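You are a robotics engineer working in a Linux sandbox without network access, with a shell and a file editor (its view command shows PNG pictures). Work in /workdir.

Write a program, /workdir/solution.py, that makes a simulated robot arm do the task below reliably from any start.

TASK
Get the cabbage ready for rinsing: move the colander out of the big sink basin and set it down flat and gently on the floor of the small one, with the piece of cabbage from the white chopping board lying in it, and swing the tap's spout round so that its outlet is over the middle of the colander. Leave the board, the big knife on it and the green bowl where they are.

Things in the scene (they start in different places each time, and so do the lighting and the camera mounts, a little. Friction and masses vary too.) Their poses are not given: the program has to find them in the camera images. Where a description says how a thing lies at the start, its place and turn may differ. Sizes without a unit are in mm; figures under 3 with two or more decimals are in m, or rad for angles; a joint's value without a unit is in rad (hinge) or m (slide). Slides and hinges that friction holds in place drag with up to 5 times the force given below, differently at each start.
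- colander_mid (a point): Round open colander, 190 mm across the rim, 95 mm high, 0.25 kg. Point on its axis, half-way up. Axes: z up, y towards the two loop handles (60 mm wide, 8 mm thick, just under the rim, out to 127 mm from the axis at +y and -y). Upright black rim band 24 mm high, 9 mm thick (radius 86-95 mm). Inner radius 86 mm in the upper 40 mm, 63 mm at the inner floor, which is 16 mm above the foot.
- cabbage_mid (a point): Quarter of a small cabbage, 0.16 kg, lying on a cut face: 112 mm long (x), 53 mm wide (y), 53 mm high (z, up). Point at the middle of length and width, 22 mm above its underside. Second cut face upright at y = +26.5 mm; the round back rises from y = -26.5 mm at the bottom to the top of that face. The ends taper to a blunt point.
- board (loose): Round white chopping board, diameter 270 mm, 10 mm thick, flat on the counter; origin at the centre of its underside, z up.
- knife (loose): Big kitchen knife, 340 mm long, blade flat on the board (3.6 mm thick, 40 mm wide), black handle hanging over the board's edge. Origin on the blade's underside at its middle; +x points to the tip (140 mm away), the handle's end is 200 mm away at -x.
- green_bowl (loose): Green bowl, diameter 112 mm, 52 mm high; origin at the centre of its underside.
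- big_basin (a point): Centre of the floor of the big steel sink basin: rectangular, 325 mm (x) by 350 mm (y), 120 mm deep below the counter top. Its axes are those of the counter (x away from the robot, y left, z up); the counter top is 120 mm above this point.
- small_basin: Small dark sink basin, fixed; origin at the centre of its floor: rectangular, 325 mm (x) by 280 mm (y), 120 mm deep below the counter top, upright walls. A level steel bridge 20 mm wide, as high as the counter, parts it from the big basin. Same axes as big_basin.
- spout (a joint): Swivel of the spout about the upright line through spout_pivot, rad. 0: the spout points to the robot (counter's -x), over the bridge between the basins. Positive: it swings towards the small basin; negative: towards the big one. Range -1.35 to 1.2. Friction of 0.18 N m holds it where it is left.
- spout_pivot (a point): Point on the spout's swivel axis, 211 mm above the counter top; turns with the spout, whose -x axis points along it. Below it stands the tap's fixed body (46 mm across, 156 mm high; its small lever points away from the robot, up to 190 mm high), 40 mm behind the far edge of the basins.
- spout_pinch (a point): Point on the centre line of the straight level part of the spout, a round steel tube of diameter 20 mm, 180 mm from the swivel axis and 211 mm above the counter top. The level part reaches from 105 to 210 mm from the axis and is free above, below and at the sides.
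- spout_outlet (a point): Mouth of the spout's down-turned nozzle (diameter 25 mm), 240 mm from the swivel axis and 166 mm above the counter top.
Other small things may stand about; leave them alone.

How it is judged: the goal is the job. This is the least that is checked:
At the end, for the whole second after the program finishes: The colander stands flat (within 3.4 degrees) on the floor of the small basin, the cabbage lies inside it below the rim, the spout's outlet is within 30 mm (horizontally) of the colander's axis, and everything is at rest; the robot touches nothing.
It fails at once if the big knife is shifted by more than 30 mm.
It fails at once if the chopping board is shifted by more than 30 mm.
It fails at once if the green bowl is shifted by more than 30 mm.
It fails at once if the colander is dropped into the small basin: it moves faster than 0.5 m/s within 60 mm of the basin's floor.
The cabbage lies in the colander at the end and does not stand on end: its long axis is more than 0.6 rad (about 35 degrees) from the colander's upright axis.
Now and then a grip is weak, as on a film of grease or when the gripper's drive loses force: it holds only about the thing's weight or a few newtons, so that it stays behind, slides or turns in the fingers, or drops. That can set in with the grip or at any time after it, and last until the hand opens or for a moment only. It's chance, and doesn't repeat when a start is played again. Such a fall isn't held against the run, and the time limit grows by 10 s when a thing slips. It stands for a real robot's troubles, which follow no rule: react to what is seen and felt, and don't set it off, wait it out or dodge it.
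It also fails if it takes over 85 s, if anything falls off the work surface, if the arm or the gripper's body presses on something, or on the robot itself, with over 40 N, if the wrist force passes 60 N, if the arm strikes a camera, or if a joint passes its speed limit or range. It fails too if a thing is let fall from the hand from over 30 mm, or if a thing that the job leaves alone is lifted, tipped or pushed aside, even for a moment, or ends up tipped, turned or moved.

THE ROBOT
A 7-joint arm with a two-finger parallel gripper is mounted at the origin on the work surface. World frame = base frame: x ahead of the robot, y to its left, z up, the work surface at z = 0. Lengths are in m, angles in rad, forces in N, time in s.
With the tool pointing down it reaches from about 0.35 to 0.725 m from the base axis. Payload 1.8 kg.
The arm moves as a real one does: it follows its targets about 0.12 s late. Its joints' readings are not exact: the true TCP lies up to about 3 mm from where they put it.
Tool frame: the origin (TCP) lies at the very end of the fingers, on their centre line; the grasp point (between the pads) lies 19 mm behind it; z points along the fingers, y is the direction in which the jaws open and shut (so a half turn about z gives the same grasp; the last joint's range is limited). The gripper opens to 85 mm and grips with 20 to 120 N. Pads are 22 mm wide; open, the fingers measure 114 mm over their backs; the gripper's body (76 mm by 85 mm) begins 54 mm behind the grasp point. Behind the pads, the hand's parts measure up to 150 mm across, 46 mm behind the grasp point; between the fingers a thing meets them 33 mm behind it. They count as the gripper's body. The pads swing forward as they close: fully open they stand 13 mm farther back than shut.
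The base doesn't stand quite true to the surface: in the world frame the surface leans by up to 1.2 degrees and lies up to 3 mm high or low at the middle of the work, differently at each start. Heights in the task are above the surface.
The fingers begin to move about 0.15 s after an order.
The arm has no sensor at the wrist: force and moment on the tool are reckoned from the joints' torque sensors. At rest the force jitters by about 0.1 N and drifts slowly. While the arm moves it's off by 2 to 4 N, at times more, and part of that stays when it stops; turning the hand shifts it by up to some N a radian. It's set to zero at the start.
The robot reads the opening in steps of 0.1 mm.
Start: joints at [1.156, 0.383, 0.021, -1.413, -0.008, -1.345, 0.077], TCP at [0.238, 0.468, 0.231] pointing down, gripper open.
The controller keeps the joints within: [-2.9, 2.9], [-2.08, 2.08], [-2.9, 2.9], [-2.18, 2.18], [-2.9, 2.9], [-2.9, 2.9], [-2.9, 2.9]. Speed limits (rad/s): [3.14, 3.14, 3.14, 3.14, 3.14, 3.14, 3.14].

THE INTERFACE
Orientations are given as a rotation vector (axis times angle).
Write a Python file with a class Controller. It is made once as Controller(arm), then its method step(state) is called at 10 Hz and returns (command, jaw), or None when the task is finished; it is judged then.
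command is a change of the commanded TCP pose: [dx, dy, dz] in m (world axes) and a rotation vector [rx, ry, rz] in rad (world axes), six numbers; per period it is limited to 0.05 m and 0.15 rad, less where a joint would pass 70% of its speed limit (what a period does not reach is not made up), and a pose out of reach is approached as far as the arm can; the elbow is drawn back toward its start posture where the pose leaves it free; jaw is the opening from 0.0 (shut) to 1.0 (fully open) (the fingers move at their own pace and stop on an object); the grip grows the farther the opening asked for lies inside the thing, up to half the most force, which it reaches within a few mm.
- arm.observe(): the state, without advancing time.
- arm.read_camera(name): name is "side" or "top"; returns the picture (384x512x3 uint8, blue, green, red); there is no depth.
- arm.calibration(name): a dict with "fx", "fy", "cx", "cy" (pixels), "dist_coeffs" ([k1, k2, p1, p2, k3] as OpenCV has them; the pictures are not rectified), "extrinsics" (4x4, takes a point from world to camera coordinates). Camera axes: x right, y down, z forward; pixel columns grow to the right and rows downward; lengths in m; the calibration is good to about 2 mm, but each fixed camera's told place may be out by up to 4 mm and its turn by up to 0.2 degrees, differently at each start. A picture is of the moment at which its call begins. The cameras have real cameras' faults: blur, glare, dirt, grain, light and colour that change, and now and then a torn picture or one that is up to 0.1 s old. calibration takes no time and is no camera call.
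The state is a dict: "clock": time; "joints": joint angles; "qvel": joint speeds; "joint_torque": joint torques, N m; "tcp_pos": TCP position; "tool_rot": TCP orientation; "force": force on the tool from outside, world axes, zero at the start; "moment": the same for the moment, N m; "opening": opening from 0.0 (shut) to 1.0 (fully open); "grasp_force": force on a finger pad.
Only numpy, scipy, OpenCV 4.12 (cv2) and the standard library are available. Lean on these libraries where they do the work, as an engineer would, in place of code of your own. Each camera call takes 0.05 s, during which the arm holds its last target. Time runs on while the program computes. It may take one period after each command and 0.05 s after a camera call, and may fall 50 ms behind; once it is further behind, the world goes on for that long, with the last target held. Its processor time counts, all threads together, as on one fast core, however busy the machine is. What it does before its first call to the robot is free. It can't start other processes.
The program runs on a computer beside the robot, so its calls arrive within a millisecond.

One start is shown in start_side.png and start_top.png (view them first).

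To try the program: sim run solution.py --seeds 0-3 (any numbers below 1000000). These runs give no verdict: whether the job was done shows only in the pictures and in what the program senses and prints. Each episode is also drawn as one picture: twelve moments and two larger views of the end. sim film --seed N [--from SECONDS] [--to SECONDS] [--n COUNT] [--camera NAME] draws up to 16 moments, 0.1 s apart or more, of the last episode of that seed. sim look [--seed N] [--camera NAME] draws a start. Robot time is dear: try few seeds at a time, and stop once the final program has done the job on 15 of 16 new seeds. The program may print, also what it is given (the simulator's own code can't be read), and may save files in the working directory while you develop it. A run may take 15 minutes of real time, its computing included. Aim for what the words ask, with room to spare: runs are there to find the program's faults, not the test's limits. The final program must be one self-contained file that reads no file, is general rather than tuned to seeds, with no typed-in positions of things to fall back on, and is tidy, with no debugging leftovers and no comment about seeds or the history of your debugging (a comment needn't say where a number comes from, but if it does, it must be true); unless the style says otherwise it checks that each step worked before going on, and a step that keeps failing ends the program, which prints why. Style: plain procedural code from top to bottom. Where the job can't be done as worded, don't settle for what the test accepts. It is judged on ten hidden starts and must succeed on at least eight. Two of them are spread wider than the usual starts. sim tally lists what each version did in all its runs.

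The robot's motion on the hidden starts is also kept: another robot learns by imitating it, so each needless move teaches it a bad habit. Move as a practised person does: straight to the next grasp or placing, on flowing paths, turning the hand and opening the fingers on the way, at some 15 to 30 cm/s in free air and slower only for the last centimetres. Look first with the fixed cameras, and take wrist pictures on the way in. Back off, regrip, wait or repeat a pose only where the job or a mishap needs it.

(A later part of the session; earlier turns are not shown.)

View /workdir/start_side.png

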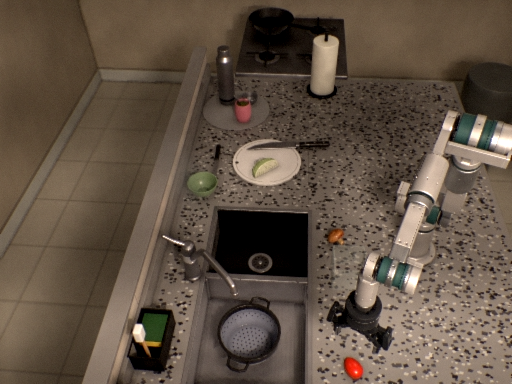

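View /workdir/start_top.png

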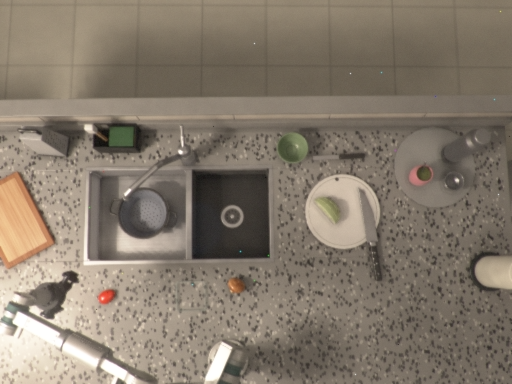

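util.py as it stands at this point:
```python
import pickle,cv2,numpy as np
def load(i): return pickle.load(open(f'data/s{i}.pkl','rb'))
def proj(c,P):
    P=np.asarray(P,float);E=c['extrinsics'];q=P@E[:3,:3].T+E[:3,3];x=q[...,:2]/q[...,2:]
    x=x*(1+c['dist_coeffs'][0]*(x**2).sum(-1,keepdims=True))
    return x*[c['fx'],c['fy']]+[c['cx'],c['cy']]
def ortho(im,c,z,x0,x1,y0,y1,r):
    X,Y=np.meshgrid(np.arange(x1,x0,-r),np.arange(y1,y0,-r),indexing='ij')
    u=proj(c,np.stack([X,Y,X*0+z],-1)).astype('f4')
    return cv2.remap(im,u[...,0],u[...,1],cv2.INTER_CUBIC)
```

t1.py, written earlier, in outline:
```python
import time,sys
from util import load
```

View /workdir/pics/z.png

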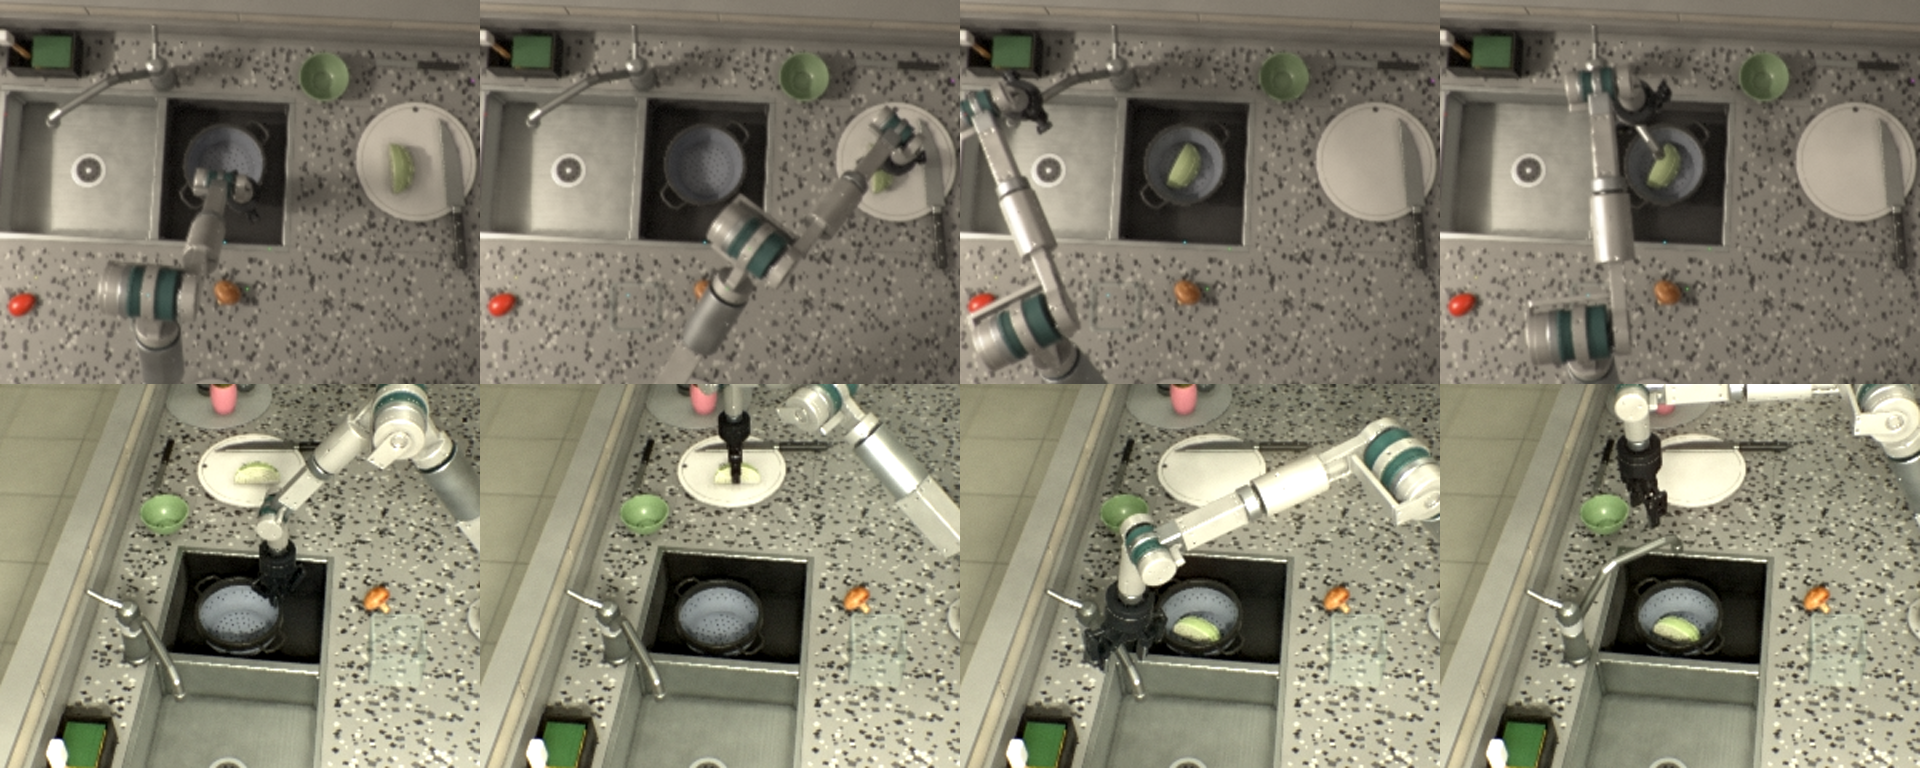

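```bash
cd /workdir; cat > kin.py <<'E'
import pickle,numpy as np
from scipy.spatial.transform import Rotation as R
from scipy.optimize import least_squares
from util import load
np.set_printoptions(precision=4,suppress=True,linewidth=200)
L=pickle.load(open('logs/52677.pk','rb'))
Q=np.array([s['joints'] for s in L['s']]);P=np.array([s['tcp_pos'] for s in L['s']]);T=R.from_rotvec([s['tool_rot'] for s in L['s']])
print(load(7)['state']['tcp_pos'],P[0]);print(np.array([load(i)['state']['tcp_pos'] for i in range(20)]).std(0),np.array([load(i)['state']['tcp_pos'] for i in range(20)]).mean(0))
for t,k in L['tags']: print(t,Q[k],P[k],np.arctan2(P[k,1],P[k,0]),np.arctan2(*T[k].apply([1,0,0])[1::-1]))
import itertools
best=[]
for sg in itertools.product([1,-1],repeat=7):
    r=R.identity(len(Q));Rs=[]
    for j in range(7):
        r=r*R.from_rotvec(np.outer(sg[j]*Q[:,j],[0,0,1] if j%2==0 else [0,1,0]));Rs.append(r)
    d=r.inv()*T;e=(d*d[0].inv()).magnitude().max()
    best.append((e,sg,Rs,d[0].as_rotvec()))
e,sg,Rs,d=min(best,key=lambda b:b[0]);print(e,sg,d)
A=np.concatenate([np.tile([[0],[0],[1]],(len(Q),1,1))]+[Rs[j].as_matrix()[:,:,[0,2]] for j in (2,4,6)],2).reshape(-1,7)
x=np.linalg.lstsq(A,P.ravel())[0];print(x,np.abs(A@x-P.ravel()).max())
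E
python3 kin.py
```

```text
[0.2351 0.4704 0.2277] [0.2354 0.4704 0.2278]
[0.0017 0.001  0.0018] [0.2332 0.4705 0.2288]
toCol [ 1.1538  0.3891  0.0258 -1.4135 -0.0014 -1.3423  0.0721] [0.2354 0.4704 0.2278] 1.1068562751230118 1.1062523117617624
close [ 0.6928  0.7852  0.0312 -1.5794 -0.0284 -0.7512 -0.8121] [ 0.4616  0.3518 -0.0459] 0.6511836625569052 1.5476735257403307
carry [ 0.6932  0.7863  0.0253 -1.5796 -0.0213 -0.7511 -0.8148] [ 0.462   0.3498 -0.0464] 0.6480152541729477 1.5415491743651548
creep [-0.04    0.6347 -0.0183 -1.9148  0.0638 -0.5795 -2.1627] [ 0.4652 -0.0541 -0.0445] -0.11577470297308573 2.0553953714351323
open [-0.0353  0.655  -0.026  -1.9156  0.0716 -0.5568 -2.1745] [ 0.4657 -0.0552 -0.0537] -0.11797696017444198 2.0586231915419724
toCab [-0.032   0.6591 -0.0288 -1.9158  0.0779 -0.5565 -2.1752] [ 0.4644 -0.0541 -0.0556] -0.11602973694123406 2.055023964969328
close [-0.5356  0.9587 -0.1469 -1.06    0.149  -1.1267 -0.8241] [ 0.5457 -0.4147  0.0086] -0.6498094112869179 0.1402886916263236
carry [-0.5692  0.9416 -0.072  -1.0775  0.0812 -1.1177 -0.7896] [ 0.5461 -0.4148  0.0089] -0.6495975094251101 0.14316424341291767
creep [ 0.0854  0.8383 -0.0629 -1.6647  0.0884 -0.6324  0.3865] [ 0.545  -0.0112 -0.0917] -0.020515953867255875 -0.4137549449254949
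open [ 0.0712  0.8516 -0.0406 -1.6694  0.0606 -0.6114  0.4079] [ 0.5458 -0.0112 -0.1012] -0.020604870205741168 -0.4124897564620737
toSpout [ 0.0642  0.8535 -0.0304 -1.6729  0.0497 -0.607   0.4177] [ 0.5451 -0.011  -0.1035] -0.020190492549354226 -0.4137022295020867
close [ 0.4663  0.6453  0.0247 -1.0994 -0.0242 -1.1897  1.4614] [0.6316 0.2846 0.1999] 0.42339067696255683 -0.9731441910492131
swing [ 0.4605  0.6452  0.0333 -1.1027 -0.0299 -1.1886  1.4638] [0.6317 0.2837 0.1984] 0.4221878627813265 -0.9732836370399958
open [-0.0468  0.5049  0.2182 -1.3275 -0.0872 -1.304  -0.4943] [0.5849 0.0226 0.1934] 0.03859742070747875 0.6609383736113404
up [-0.0349  0.5113  0.1867 -1.3125 -0.0883 -1.3083 -0.5109] [0.5881 0.013  0.1953] 0.022057438534483338 0.661059004199967
1.837949308220433e-15 (1, 1, 1, -1, 1, -1, 1) [ 0.     -0.      3.1412]
[0.1049 0.0107 0.4246 0.0082 0.3838 0.0104 0.1642] 0.04054708725489409
```

```bash
cd /workdir; cat >> kin.py <<'E'
A=np.concatenate([np.tile([[0],[0],[1]],(len(Q),1,1))]+[Rs[j].as_matrix() for j in range(7)],2).reshape(-1,22)
x=np.linalg.lstsq(A,P.ravel(),rcond=1e-9)[0];print(x[0],x[1:].reshape(7,3),np.abs(A@x-P.ravel()).max())
def fk(q):
    r=R.identity();p=np.array([0,0,x[0]])
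    for j in range(7):
        r=r*R.from_rotvec(sg[j]*q[j]*np.array([0,0,1] if j%2==0 else [0,1,0]));p=p+r.apply(x[1+3*j:4+3*j])
    return p,r*R.from_rotvec(d)
p,r=fk([1.156,0.383,0.021,-1.413,-0.008,-1.345,0.077]);print(p,r.as_matrix(),np.arctan2(*r.apply([1,0,0])[1::-1]))
for z in (-.1,0,.1,.2,.28,.33):
    o=[]
    for rr in (.36,.4,.7,.725,.75,.775,.8):
        f=lambda u:(fk([0,u[0],0,u[1],0,u[0]-u[1]-np.pi,0])[0]-[rr,0,z])[[0,2]]
        s=least_squares(f,[.7,-1.2]);o.append((rr,round(s.x[1],2),round(np.abs(s.fun).max(),3)))
    print(z,np.array(o).tolist())
E
python3 kin.py | tail -18
```

```text
1.837949308220433e-15 (1, 1, 1, -1, 1, -1, 1) [ 0.     -0.      3.1412]
[0.1049 0.0107 0.4246 0.0082 0.3838 0.0104 0.1642] 0.04054708725489409
0.10682000000000061 [[ 0.      0.0304  0.1068]
 [-0.      0.0304  0.2206]
 [ 0.     -0.0288  0.2206]
 [-0.     -0.0288  0.1833]
 [ 0.     -0.0199  0.1833]
 [ 0.     -0.0199  0.1545]
 [ 0.     -0.      0.1545]] 6.661338147750939e-16
[0.2378 0.4682 0.2316] [[ 0.453   0.8915  0.0002]
 [ 0.8915 -0.453   0.0006]
 [ 0.0007 -0.0001 -1.    ]] 1.1006318322717237
-0.1 [[0.36, -2.24, 0.0], [0.4, -2.12, 0.0], [0.7, -1.05, 0.0], [0.725, -0.92, 0.0], [0.75, -0.77, 0.0], [0.775, -0.57, 0.0], [0.8, -0.28, 0.0]]
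0 [[0.36, -2.2, 0.0], [0.4, -2.09, 0.0], [0.7, -1.02, 0.0], [0.725, -0.88, 0.0], [0.75, -0.72, 0.0], [0.775, -0.52, 0.0], [0.8, -0.15, 0.0]]
0.1 [[0.36, -2.09, 0.0], [0.4, -1.99, 0.0], [0.7, -0.91, 0.0], [0.725, -0.76, 0.0], [0.75, -0.57, 0.0], [0.775, -0.29, 0.0], [0.8, -0.0, 0.015]]
0.2 [[0.36, -1.93, 0.0], [0.4, -1.83, 0.0], [0.7, -0.7, 0.0], [0.725, -0.5, 0.0], [0.75, -0.13, 0.0], [0.775, -0.0, 0.02], [0.8, -0.0, 0.042]]
0.28 [[0.36, -1.75, 0.0], [0.4, -1.66, 0.0], [0.7, -0.37, 0.0], [0.725, -0.0, 0.008], [0.75, 0.0, 0.028], [0.775, 0.0, 0.048], [0.8, -0.0, 0.069]]
0.33 [[0.36, -1.63, 0.0], [0.4, -1.53, 0.0], [0.7, 0.0, 0.01], [0.725, -0.0, 0.028], [0.75, 0.0, 0.047], [0.775, 0.0, 0.067], [0.8, 0.0, 0.087]]
```

```bash
cd /workdir; cat > t4.py <<'E'
from t1 import *
import pickle
L=pickle.load(open('logs/52677.pk','rb'))
S=pickle.load(open('data/S.pk','rb'))
def mk(wo,k):
  def rim(views, poses, span=0.003, count=48):
    axes = lean(poses[:, 3:5]).as_matrix().swapaxes(1, 2)
    outwards = heading(np.arange(count) * 2 * np.pi / count) @ axes
    centre = poses[:, None, :3] - 0.003 * axes[:, None, 2]
    down = -(RIM_BAND - 0.008) * axes[:, None, 2]
    total = 0
    for view in views:
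        near = (np.sum(outwards * (view.place - centre), -1) > 0)[..., None]
        outer = centre + .094 * outwards + near * down
        inner = centre + .085 * outwards + ~near * down
        total += wo*edge_strength(view, view.light, outer, span * outwards, 0.25).mean(1)
        total += edge_strength(view, view.L, inner, -span * outwards, 0.25).mean(1)
    return total / ((1+wo) * len(views))
  return rim
import t1
for wo,k in((1,0),(0,0),(0,2),(0,4),(.25,2)):
    t1.rim_score=mk(wo,k);print(wo,k)
    for tag,p in L['pics']:
        v=[make_view(c,[p[n]]) for c,n in zip(L['cams'],CAMERAS)]
        for x in v: x.L=x.light-k*x.tint
        print('  ',tag,[np.r_[r[0][:2],r[1]] for r in [find_standing_colander(w,np.zeros(2),BASIN_HALF) for w in (v,v[:1],v[1:])]],find_standing_colander(v,BIG_BASIN,BIG_BASIN_HALF)[1].round(2))
    R=[]
    for d,v in S:
        for x in v: x.L=x.light-k*x.tint
        c,q=find_standing_colander(v,BIG_BASIN,BIG_BASIN_HALF);R.append([*c[:2],q,find_standing_colander(v,np.zeros(2),BASIN_HALF)[1]])
    R=np.array(R)
    if wo==1:R0=R
    print('  big',(R-R0)[:,:2].mean(0),np.abs(R-R0)[:,:2].max(0),R[:,2].min(),R[:,3].max())
E
python3 t4.py
```

```text
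1 0
   held [array([ 0.0354, -0.0077,  0.1789]), array([0.054 , 0.0472, 0.1743]), array([ 0.0219, -0.002 ,  0.3077])] 0.11
   atcab [array([ 0.0224, -0.0232,  0.204 ]), array([ 0.0186, -0.015 ,  0.191 ]), array([ 0.0182, -0.029 ,  0.269 ])] 0.11
   atspout [array([ 0.0241, -0.0254,  0.2402]), array([0.0433, 0.0452, 0.1463]), array([ 0.0226, -0.0234,  0.3741])] 0.12
   end [array([ 0.0213, -0.0223,  0.1934]), array([ 0.0206, -0.0381,  0.1517]), array([ 0.0207, -0.0233,  0.3119])] 0.11
  big [0. 0.] [0. 0.] 0.449210524559021 0.18208655714988708
0 0
   held [array([ 0.023 , -0.0041,  0.5568]), array([0.0308, 0.0135, 0.4277]), array([0.0213, 0.0013, 0.7534])] 0.16
   atcab [array([ 0.0199, -0.0022,  0.601 ]), array([0.031 , 0.0117, 0.3882]), array([ 0.0191, -0.0009,  0.8435])] 0.16
   atspout [array([ 0.0195, -0.0032,  0.5541]), array([ 0.0222, -0.0028,  0.4534]), array([ 0.0163, -0.0041,  0.6894])] 0.22
   end [array([ 0.0214, -0.0026,  0.5942]), array([ 0.0219, -0.0024,  0.4397]), array([ 0.0214, -0.003 ,  0.7509])] 0.17
  big [0.0003 0.0003] [0.0013 0.0011] 0.44728484749794006 0.2513672411441803
0 2
   held [array([ 0.0229, -0.004 ,  0.6195]), array([0.0312, 0.0124, 0.4475]), array([ 0.0223, -0.0016,  0.8113])] 0.17
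   atcab [array([ 0.0195, -0.002 ,  0.6838]), array([ 0.0198, -0.0028,  0.4818]), array([ 0.0188, -0.0007,  0.8935])] 0.17
   atspout [array([ 0.0194, -0.0033,  0.5875]), array([ 0.0218, -0.0018,  0.5095]), array([ 0.0209, -0.0245,  0.7041])] 0.23
   end [array([ 0.0218, -0.0024,  0.6279]), array([ 0.0216, -0.0015,  0.4941]), array([0.019 , 0.006 , 0.7821])] 0.17
  big [ 0.0004 -0.    ] [0.0014 0.0009] 0.5006936192512512 0.27308085560798645
0 4
   held [array([ 0.0229, -0.0021,  0.6678]), array([ 0.0241, -0.0015,  0.4811]), array([ 0.0228, -0.0045,  0.8615])] 0.17
   atcab [array([ 0.0194, -0.0017,  0.7504]), array([ 0.0197, -0.0021,  0.5808]), array([ 0.0186, -0.0007,  0.9223])] 0.16
   atspout [array([ 0.0194, -0.0013,  0.6184]), array([ 0.0219, -0.0015,  0.5616]), array([ 0.0219, -0.0244,  0.7267])] 0.23
   end [array([ 0.0219, -0.0014,  0.6544]), array([ 0.0212, -0.0015,  0.5459]), array([0.0186, 0.0059, 0.7912])] 0.18
  big [ 0.0004 -0.0004] [0.0017 0.0018] 0.546027421951294 0.29259881377220154
0.25 2
   held [array([ 0.0229, -0.0049,  0.4341]), array([ 0.0175, -0.0133,  0.2921]), array([ 0.0224, -0.0019,  0.6225])] 0.14
   atcab [array([ 0.02  , -0.0026,  0.432 ]), array([ 0.0184, -0.0119,  0.3362]), array([ 0.0195, -0.0005,  0.6163])] 0.14
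   atspout [array([ 0.0216, -0.003 ,  0.3718]), array([ 0.0228, -0.0056,  0.2978]), array([ 0.0218, -0.0235,  0.577 ])] 0.19
   end [array([ 0.0222, -0.0026,  0.4006]), array([ 0.0219, -0.0112,  0.3033]), array([ 0.0213, -0.0237,  0.5521])] 0.15
  big [ 0.0002 -0.    ] [0.0008 0.0007] 0.5072051286697388 0.20882833003997803
```

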